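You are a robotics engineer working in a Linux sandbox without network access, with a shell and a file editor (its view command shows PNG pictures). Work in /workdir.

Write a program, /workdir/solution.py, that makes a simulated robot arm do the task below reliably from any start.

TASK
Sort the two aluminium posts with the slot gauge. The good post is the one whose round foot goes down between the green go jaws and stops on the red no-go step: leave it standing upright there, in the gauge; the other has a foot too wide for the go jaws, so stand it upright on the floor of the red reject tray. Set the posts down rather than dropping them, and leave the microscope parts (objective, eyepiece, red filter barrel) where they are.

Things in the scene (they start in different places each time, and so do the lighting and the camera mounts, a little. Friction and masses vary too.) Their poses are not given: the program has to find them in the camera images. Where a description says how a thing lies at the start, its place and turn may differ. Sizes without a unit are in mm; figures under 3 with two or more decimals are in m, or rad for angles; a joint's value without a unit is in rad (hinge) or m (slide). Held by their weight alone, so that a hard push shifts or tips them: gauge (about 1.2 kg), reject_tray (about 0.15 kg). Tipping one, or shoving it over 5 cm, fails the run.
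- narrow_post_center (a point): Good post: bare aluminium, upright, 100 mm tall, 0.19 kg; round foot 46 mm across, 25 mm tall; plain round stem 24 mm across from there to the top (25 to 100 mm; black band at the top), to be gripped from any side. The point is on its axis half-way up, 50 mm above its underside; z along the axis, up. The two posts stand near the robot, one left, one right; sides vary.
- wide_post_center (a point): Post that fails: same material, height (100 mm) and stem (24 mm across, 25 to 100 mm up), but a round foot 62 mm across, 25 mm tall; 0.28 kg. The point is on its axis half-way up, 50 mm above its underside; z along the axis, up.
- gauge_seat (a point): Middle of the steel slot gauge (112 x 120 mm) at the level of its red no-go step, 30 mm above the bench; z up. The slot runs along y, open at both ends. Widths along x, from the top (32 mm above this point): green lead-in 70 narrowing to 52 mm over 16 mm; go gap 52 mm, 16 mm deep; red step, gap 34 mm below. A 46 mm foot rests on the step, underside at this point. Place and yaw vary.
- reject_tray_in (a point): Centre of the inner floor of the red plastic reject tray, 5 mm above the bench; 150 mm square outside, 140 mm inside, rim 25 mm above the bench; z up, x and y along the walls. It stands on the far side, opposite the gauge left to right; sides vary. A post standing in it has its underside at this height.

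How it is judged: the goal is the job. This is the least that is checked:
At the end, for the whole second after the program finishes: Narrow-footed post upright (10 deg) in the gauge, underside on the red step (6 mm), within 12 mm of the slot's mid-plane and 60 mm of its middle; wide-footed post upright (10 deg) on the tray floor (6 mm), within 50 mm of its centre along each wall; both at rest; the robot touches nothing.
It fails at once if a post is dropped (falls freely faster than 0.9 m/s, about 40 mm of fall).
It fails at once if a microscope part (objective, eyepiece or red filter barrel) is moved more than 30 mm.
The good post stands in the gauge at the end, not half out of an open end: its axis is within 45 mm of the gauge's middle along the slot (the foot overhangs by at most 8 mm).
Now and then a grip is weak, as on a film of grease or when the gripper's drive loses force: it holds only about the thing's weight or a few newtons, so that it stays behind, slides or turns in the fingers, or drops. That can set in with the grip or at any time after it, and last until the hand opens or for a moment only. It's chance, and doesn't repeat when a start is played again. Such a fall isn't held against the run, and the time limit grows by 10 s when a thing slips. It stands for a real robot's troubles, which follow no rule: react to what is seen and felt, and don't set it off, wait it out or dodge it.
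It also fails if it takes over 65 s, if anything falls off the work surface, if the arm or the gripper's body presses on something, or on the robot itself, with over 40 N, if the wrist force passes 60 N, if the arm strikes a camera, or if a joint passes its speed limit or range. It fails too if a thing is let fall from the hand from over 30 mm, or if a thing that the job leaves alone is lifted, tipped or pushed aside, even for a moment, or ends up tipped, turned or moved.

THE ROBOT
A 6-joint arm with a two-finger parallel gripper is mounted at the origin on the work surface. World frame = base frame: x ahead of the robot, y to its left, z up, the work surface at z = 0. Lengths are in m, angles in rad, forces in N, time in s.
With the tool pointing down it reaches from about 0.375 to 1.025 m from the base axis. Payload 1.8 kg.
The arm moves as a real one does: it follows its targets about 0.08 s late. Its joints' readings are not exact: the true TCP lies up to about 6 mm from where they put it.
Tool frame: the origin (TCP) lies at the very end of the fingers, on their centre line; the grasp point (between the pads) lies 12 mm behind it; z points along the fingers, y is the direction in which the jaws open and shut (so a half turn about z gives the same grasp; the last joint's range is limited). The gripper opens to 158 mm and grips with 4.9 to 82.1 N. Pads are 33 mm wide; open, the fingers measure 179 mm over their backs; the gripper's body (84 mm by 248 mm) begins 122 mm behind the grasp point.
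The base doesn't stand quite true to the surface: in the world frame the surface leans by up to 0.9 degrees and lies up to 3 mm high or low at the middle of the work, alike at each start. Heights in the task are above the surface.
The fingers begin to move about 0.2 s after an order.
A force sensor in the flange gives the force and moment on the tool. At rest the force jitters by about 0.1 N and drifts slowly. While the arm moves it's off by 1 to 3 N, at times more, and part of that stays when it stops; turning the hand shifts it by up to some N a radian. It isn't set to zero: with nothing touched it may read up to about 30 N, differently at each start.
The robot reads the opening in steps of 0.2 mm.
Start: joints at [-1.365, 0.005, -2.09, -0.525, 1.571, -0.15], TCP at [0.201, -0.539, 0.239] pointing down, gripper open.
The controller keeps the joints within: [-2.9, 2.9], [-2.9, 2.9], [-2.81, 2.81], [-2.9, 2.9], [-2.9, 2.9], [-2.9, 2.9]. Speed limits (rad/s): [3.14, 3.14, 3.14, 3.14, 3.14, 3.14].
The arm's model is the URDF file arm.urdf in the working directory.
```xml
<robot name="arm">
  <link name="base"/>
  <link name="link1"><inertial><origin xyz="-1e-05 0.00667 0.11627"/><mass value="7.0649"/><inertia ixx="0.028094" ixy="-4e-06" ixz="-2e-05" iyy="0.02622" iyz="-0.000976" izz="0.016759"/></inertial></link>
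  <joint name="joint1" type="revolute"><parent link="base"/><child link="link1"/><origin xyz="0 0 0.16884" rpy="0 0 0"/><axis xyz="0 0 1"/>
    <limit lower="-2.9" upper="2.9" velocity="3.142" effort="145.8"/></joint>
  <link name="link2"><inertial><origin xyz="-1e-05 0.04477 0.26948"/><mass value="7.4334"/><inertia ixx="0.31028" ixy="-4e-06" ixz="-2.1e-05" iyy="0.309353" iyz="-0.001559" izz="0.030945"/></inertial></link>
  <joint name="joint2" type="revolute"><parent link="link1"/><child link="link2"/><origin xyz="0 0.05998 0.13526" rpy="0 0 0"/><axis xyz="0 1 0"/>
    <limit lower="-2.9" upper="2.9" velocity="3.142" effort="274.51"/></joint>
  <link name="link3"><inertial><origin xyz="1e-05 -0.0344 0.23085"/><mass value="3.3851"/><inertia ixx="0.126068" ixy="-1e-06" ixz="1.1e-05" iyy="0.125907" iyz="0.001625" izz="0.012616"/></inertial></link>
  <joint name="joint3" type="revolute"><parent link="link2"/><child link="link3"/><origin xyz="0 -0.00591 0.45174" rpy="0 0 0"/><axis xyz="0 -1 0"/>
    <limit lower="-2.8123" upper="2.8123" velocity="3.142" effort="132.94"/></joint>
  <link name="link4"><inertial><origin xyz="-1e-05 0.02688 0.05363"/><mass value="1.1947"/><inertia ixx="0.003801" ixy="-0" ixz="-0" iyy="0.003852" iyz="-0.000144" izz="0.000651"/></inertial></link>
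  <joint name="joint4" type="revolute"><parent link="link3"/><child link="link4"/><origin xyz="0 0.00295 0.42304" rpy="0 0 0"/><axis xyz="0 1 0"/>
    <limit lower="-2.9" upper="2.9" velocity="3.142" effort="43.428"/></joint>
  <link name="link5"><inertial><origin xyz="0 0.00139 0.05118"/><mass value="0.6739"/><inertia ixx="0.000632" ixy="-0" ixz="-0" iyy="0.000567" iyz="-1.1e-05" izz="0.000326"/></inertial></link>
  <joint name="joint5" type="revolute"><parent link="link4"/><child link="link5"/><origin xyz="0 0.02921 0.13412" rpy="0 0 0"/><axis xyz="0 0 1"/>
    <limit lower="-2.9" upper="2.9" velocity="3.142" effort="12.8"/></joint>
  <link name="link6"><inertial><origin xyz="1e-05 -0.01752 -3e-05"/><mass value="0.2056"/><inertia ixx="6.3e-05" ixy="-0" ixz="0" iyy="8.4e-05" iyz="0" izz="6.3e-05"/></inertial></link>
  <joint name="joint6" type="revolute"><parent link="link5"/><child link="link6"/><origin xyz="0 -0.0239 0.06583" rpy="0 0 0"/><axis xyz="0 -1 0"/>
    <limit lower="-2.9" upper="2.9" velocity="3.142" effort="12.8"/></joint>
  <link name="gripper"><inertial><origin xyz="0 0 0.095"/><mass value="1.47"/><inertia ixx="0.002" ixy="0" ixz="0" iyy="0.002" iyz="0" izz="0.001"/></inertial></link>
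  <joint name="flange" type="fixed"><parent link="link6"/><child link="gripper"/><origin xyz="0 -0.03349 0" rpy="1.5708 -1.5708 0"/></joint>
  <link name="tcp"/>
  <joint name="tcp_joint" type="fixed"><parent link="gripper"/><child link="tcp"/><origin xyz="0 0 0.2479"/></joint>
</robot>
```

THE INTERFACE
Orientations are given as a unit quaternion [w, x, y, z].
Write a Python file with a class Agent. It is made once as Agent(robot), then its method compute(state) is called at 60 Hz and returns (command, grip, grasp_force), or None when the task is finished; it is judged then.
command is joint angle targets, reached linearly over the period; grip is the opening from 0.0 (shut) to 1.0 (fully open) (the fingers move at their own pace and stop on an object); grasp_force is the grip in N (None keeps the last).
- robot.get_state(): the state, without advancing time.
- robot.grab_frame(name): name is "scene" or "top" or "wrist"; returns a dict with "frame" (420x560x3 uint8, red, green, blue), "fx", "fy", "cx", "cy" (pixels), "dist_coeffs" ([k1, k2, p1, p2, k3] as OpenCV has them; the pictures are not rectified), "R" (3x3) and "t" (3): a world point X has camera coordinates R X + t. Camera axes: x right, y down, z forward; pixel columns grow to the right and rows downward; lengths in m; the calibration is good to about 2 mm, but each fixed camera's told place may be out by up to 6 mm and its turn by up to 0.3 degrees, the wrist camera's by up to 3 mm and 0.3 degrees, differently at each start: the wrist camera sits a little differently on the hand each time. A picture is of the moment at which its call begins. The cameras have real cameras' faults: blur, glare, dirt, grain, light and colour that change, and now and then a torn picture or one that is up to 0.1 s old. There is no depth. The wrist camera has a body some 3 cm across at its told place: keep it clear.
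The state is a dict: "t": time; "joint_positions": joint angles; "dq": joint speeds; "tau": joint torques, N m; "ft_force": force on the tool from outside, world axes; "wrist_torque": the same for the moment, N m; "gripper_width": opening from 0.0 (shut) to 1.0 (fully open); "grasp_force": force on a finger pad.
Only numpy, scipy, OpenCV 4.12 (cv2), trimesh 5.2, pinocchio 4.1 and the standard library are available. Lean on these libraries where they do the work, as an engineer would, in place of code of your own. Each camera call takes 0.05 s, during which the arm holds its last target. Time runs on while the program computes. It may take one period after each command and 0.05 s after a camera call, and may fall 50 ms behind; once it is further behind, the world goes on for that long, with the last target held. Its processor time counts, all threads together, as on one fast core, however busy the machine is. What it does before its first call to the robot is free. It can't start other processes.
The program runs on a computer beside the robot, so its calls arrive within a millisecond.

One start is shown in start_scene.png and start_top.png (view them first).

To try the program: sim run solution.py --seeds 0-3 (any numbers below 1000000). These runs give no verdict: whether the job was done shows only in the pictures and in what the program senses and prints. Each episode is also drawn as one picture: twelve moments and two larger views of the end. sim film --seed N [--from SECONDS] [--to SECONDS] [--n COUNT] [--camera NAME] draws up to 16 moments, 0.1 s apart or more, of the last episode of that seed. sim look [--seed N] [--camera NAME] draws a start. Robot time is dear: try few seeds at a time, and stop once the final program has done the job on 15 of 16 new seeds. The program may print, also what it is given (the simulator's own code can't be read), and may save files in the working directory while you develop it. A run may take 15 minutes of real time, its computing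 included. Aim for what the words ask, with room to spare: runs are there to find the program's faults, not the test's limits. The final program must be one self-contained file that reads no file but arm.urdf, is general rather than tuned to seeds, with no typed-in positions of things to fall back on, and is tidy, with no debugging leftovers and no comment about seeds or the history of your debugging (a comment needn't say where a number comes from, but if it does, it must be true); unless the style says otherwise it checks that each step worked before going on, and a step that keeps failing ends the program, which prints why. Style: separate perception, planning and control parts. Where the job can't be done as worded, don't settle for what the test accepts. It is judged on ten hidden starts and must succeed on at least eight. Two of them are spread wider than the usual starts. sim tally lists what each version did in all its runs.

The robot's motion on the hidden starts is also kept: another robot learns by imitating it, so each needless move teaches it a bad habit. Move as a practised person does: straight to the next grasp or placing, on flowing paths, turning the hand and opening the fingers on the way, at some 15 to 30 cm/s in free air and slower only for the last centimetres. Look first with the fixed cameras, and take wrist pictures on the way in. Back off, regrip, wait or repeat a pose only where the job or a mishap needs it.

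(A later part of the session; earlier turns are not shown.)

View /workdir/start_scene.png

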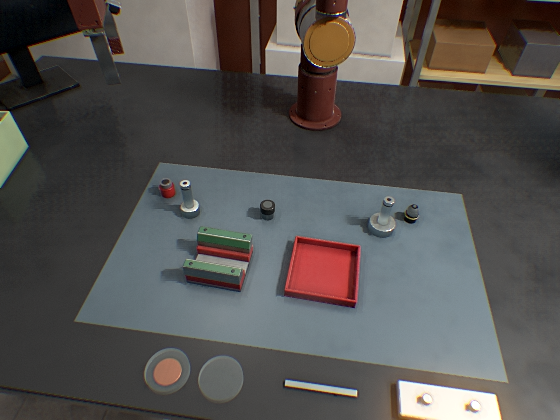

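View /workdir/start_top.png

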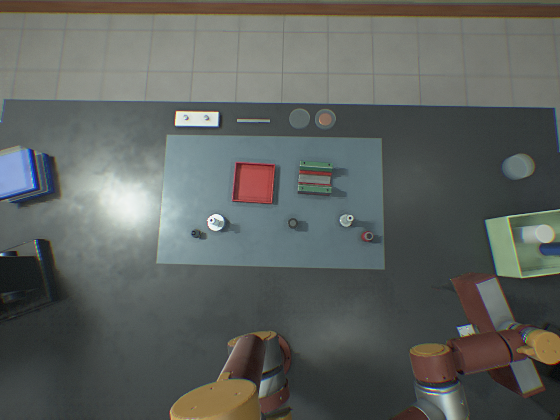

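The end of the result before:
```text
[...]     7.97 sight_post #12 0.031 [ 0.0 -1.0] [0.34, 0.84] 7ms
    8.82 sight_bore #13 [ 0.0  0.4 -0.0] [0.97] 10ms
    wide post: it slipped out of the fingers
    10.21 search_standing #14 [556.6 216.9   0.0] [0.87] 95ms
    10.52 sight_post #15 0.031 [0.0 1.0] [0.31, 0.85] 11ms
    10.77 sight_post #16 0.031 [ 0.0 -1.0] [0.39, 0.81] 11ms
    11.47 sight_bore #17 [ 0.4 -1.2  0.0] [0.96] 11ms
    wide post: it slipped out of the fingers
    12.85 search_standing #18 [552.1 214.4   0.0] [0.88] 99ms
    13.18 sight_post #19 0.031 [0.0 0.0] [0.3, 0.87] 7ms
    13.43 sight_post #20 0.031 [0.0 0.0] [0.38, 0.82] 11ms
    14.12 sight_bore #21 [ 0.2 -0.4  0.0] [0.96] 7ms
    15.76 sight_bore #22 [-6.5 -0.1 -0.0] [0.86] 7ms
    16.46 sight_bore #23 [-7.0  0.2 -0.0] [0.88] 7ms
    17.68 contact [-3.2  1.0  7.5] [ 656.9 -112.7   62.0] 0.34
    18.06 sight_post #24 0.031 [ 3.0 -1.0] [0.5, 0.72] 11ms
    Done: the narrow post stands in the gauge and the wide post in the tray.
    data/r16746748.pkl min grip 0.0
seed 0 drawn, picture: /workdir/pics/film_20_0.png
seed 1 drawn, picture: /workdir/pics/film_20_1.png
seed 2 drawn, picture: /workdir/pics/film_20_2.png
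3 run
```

View /workdir/pics/film_20_2.png

```bash
cd /workdir; cat > lg.py <<'E'
import pickle,sys,numpy as np
np.set_printoptions(precision=1,suppress=True,linewidth=200,floatmode='fixed')
L,P=pickle.load(open(sys.argv[1],'rb')); a,b,n=map(float,sys.argv[2:5])
for st,q,p,m,h in [l for l in L if a<l[0]['t']<b][::int(n)]: print('%.2f'%st['t'],m[:3]*1e3,(m-p)[:3]*1e3,'F',st['ft_force']-L[0][0]['ft_force'],'w %.1f gf %.1f'%(st['gripper_width']*158,st['grasp_force']),int(h))
E
cat > vw.py <<'E'
import pickle,sys,numpy as np,cv2
ims=[]
for a in sys.argv[1:]:
    f,i=a.split(':'); L,P=pickle.load(open(f'data/r{f}.pkl','rb')); ims+=[P[int(k)][2]['frame'] for k in i.split(',')]
while len(ims)%3: ims.append(ims[0]*0)
cv2.imwrite('pics/a.png',np.vstack([np.hstack(ims[i:i+3]) for i in range(0,len(ims),3)])[...,::-1])
E
python lg.py data/r16746748.pkl 8.7 9.6 3;python lg.py data/r16746748.pkl 11.35 12.3 3; python vw.py 16733628:6,7,9,10,16,12 16746748:6,7,8
```

View /workdir/pics/a.png

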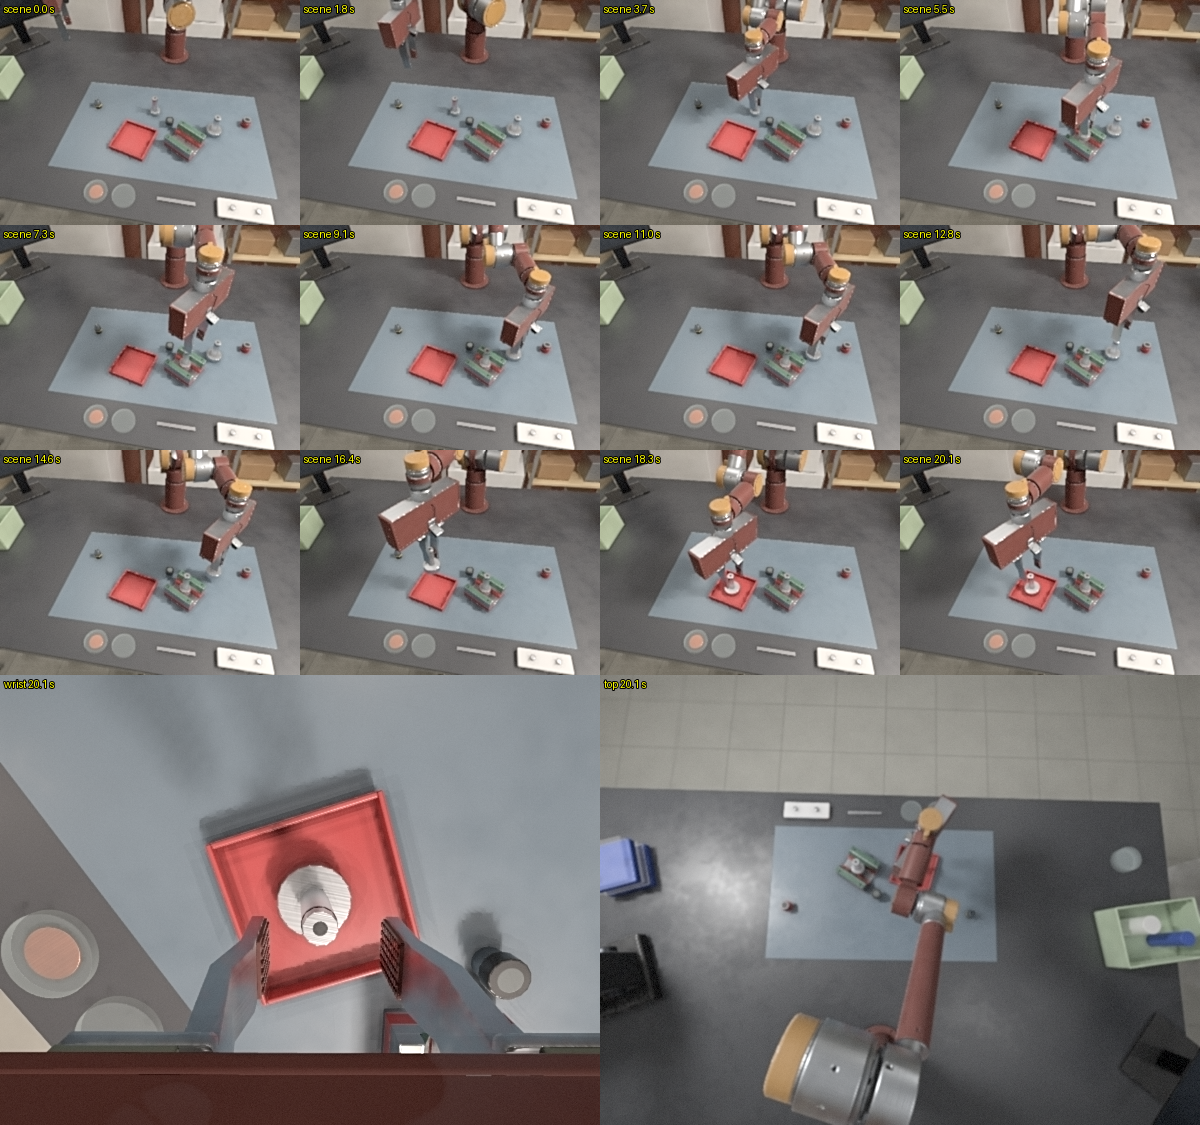

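```text
8.71 [562.6 220.7  51.8] [0.6 1.7 1.8] F [-1.3 -1.4 -0.8] w 33.6 gf 0.0 0
8.76 [562.8 220.7  51.8] [0.8 1.7 1.8] F [-0.5 -1.3  0.1] w 23.2 gf 45.0 0
8.81 [562.8 220.7  51.8] [0.8 1.7 1.8] F [-2.4 -2.1  3.5] w 23.2 gf 44.9 1
8.91 [562.9 220.8  51.8] [0.9 1.8 0.5] F [-2.9 -1.3  5.2] w 23.2 gf 44.9 1
8.96 [562.9 220.8  51.7] [ 0.9  1.8 -2.5] F [-1.5 -1.0  2.2] w 23.4 gf 30.1 1
9.01 [562.7 220.7  51.5] [ 0.7  1.7 -7.6] F [-0.1 -0.5  0.2] w 23.4 gf 25.0 1
9.06 [560.7 220.0  51.9] [ -1.3   1.0 -14.4] F [ 0.6 -1.2 -2.8] w 23.4 gf 24.5 1
9.11 [556.8 219.2  54.1] [ -5.2   0.2 -21.1] F [-2.3 -1.4 -5.4] w 23.4 gf 24.4 1
9.16 [554.8 218.9  60.0] [ -7.2  -0.1 -25.0] F [-1.5 -1.8 -5.8] w 23.4 gf 24.4 1
9.21 [554.6 218.6  68.8] [ -7.4  -0.4 -26.2] F [-0.9 -1.4 -5.6] w 23.4 gf 24.4 1
9.26 [555.3 218.9  79.1] [ -6.7  -0.1 -25.9] F [-0.8 -0.4 -4.1] w 23.4 gf 24.4 1
9.31 [556.0 219.1  89.8] [ -6.0   0.1 -25.2] F [-0.8 -0.8 -2.3] w 23.2 gf 24.4 1
9.36 [556.4 219.2 100.1] [ -5.6   0.2 -24.9] F [-2.0 -2.3  2.2] w 20.4 gf 4.1 1
9.41 [557.1 219.2 110.7] [ -4.9   0.2 -23.9] F [-1.0 -0.4  0.2] w 7.1 gf 0.0 0
9.46 [557.8 219.3 121.3] [ -4.2   0.3 -21.3] F [ 0.2 -1.1  0.8] w 2.4 gf 0.0 0
9.51 [558.2 219.6 131.0] [ -3.7   0.6 -16.5] F [-2.0 -2.4 -0.3] w 0.8 gf 0.0 0
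9.56 [559.0 220.0 139.3] [ -3.0   1.0 -10.3] F [-0.6 -1.2  1.5] w 0.4 gf 0.0 0
11.37 [558.1 216.8  51.9] [ 1.5 -0.1  1.9] F [-1.8 -3.6  1.9] w 28.7 gf 1.7 0
11.42 [557.9 217.0  51.7] [1.4 0.1 1.7] F [-1.3 -1.0  1.1] w 23.2 gf 44.9 0
11.47 [558.1 217.0  51.7] [1.5 0.1 1.3] F [-2.6 -1.0  3.0] w 23.2 gf 44.9 1
11.57 [558.1 217.0  51.7] [ 1.6  0.1 -0.3] F [-2.9 -1.2  4.2] w 23.2 gf 44.9 1
11.62 [558.1 216.9  51.5] [ 1.5  0.0 -4.0] F [-1.1 -0.3  1.6] w 23.4 gf 21.3 1
11.67 [557.4 216.7  51.4] [ 0.9 -0.2 -9.9] F [ 0.7 -0.2 -1.5] w 23.7 gf 17.3 1
11.72 [554.8 215.6  52.4] [ -1.8  -1.3 -16.7] F [-0.0 -0.7 -3.2] w 23.7 gf 16.9 1
11.77 [551.9 215.0  56.3] [ -4.7  -1.9 -22.1] F [-1.4 -1.0 -3.6] w 23.7 gf 16.8 1
11.82 [550.5 215.3  63.4] [ -6.1  -1.6 -24.9] F [-1.6 -1.2 -2.6] w 23.7 gf 16.8 1
11.87 [550.5 215.1  72.7] [ -6.1  -1.8 -25.6] F [-0.9 -1.9 -2.7] w 23.7 gf 16.8 1
11.92 [551.2 215.3  83.2] [ -5.4  -1.6 -25.2] F [-1.3 -0.6 -1.6] w 23.7 gf 16.8 1
11.97 [551.7 215.7  93.7] [ -4.9  -1.2 -24.6] F [-1.5  0.5 -0.4] w 23.2 gf 16.8 1
12.02 [552.1 215.7 104.1] [ -4.5  -1.2 -24.2] F [-1.8 -0.5 -0.8] w 13.5 gf 0.0 0
12.07 [552.8 215.6 114.7] [ -3.8  -1.3 -22.9] F [-0.5 -0.7 -0.4] w 4.6 gf 0.0 0
12.12 [553.1 215.8 124.8] [ -3.4  -1.1 -19.7] F [-0.8 -0.8 -1.3] w 1.6 gf 0.0 0
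12.17 [553.7 216.1 134.2] [ -2.9  -0.8 -14.4] F [-0.7  0.4 -1.0] w 0.6 gf 0.0 0
12.22 [554.7 216.2 141.8] [-1.9 -0.7 -8.1] F [ 0.1 -1.5  2.0] w 0.4 gf 0.0 0
12.27 [555.3 216.3 146.2] [-1.3 -0.6 -3.8] F [-0.4 -1.7  2.0] w 6.9 gf 0.0 0
```

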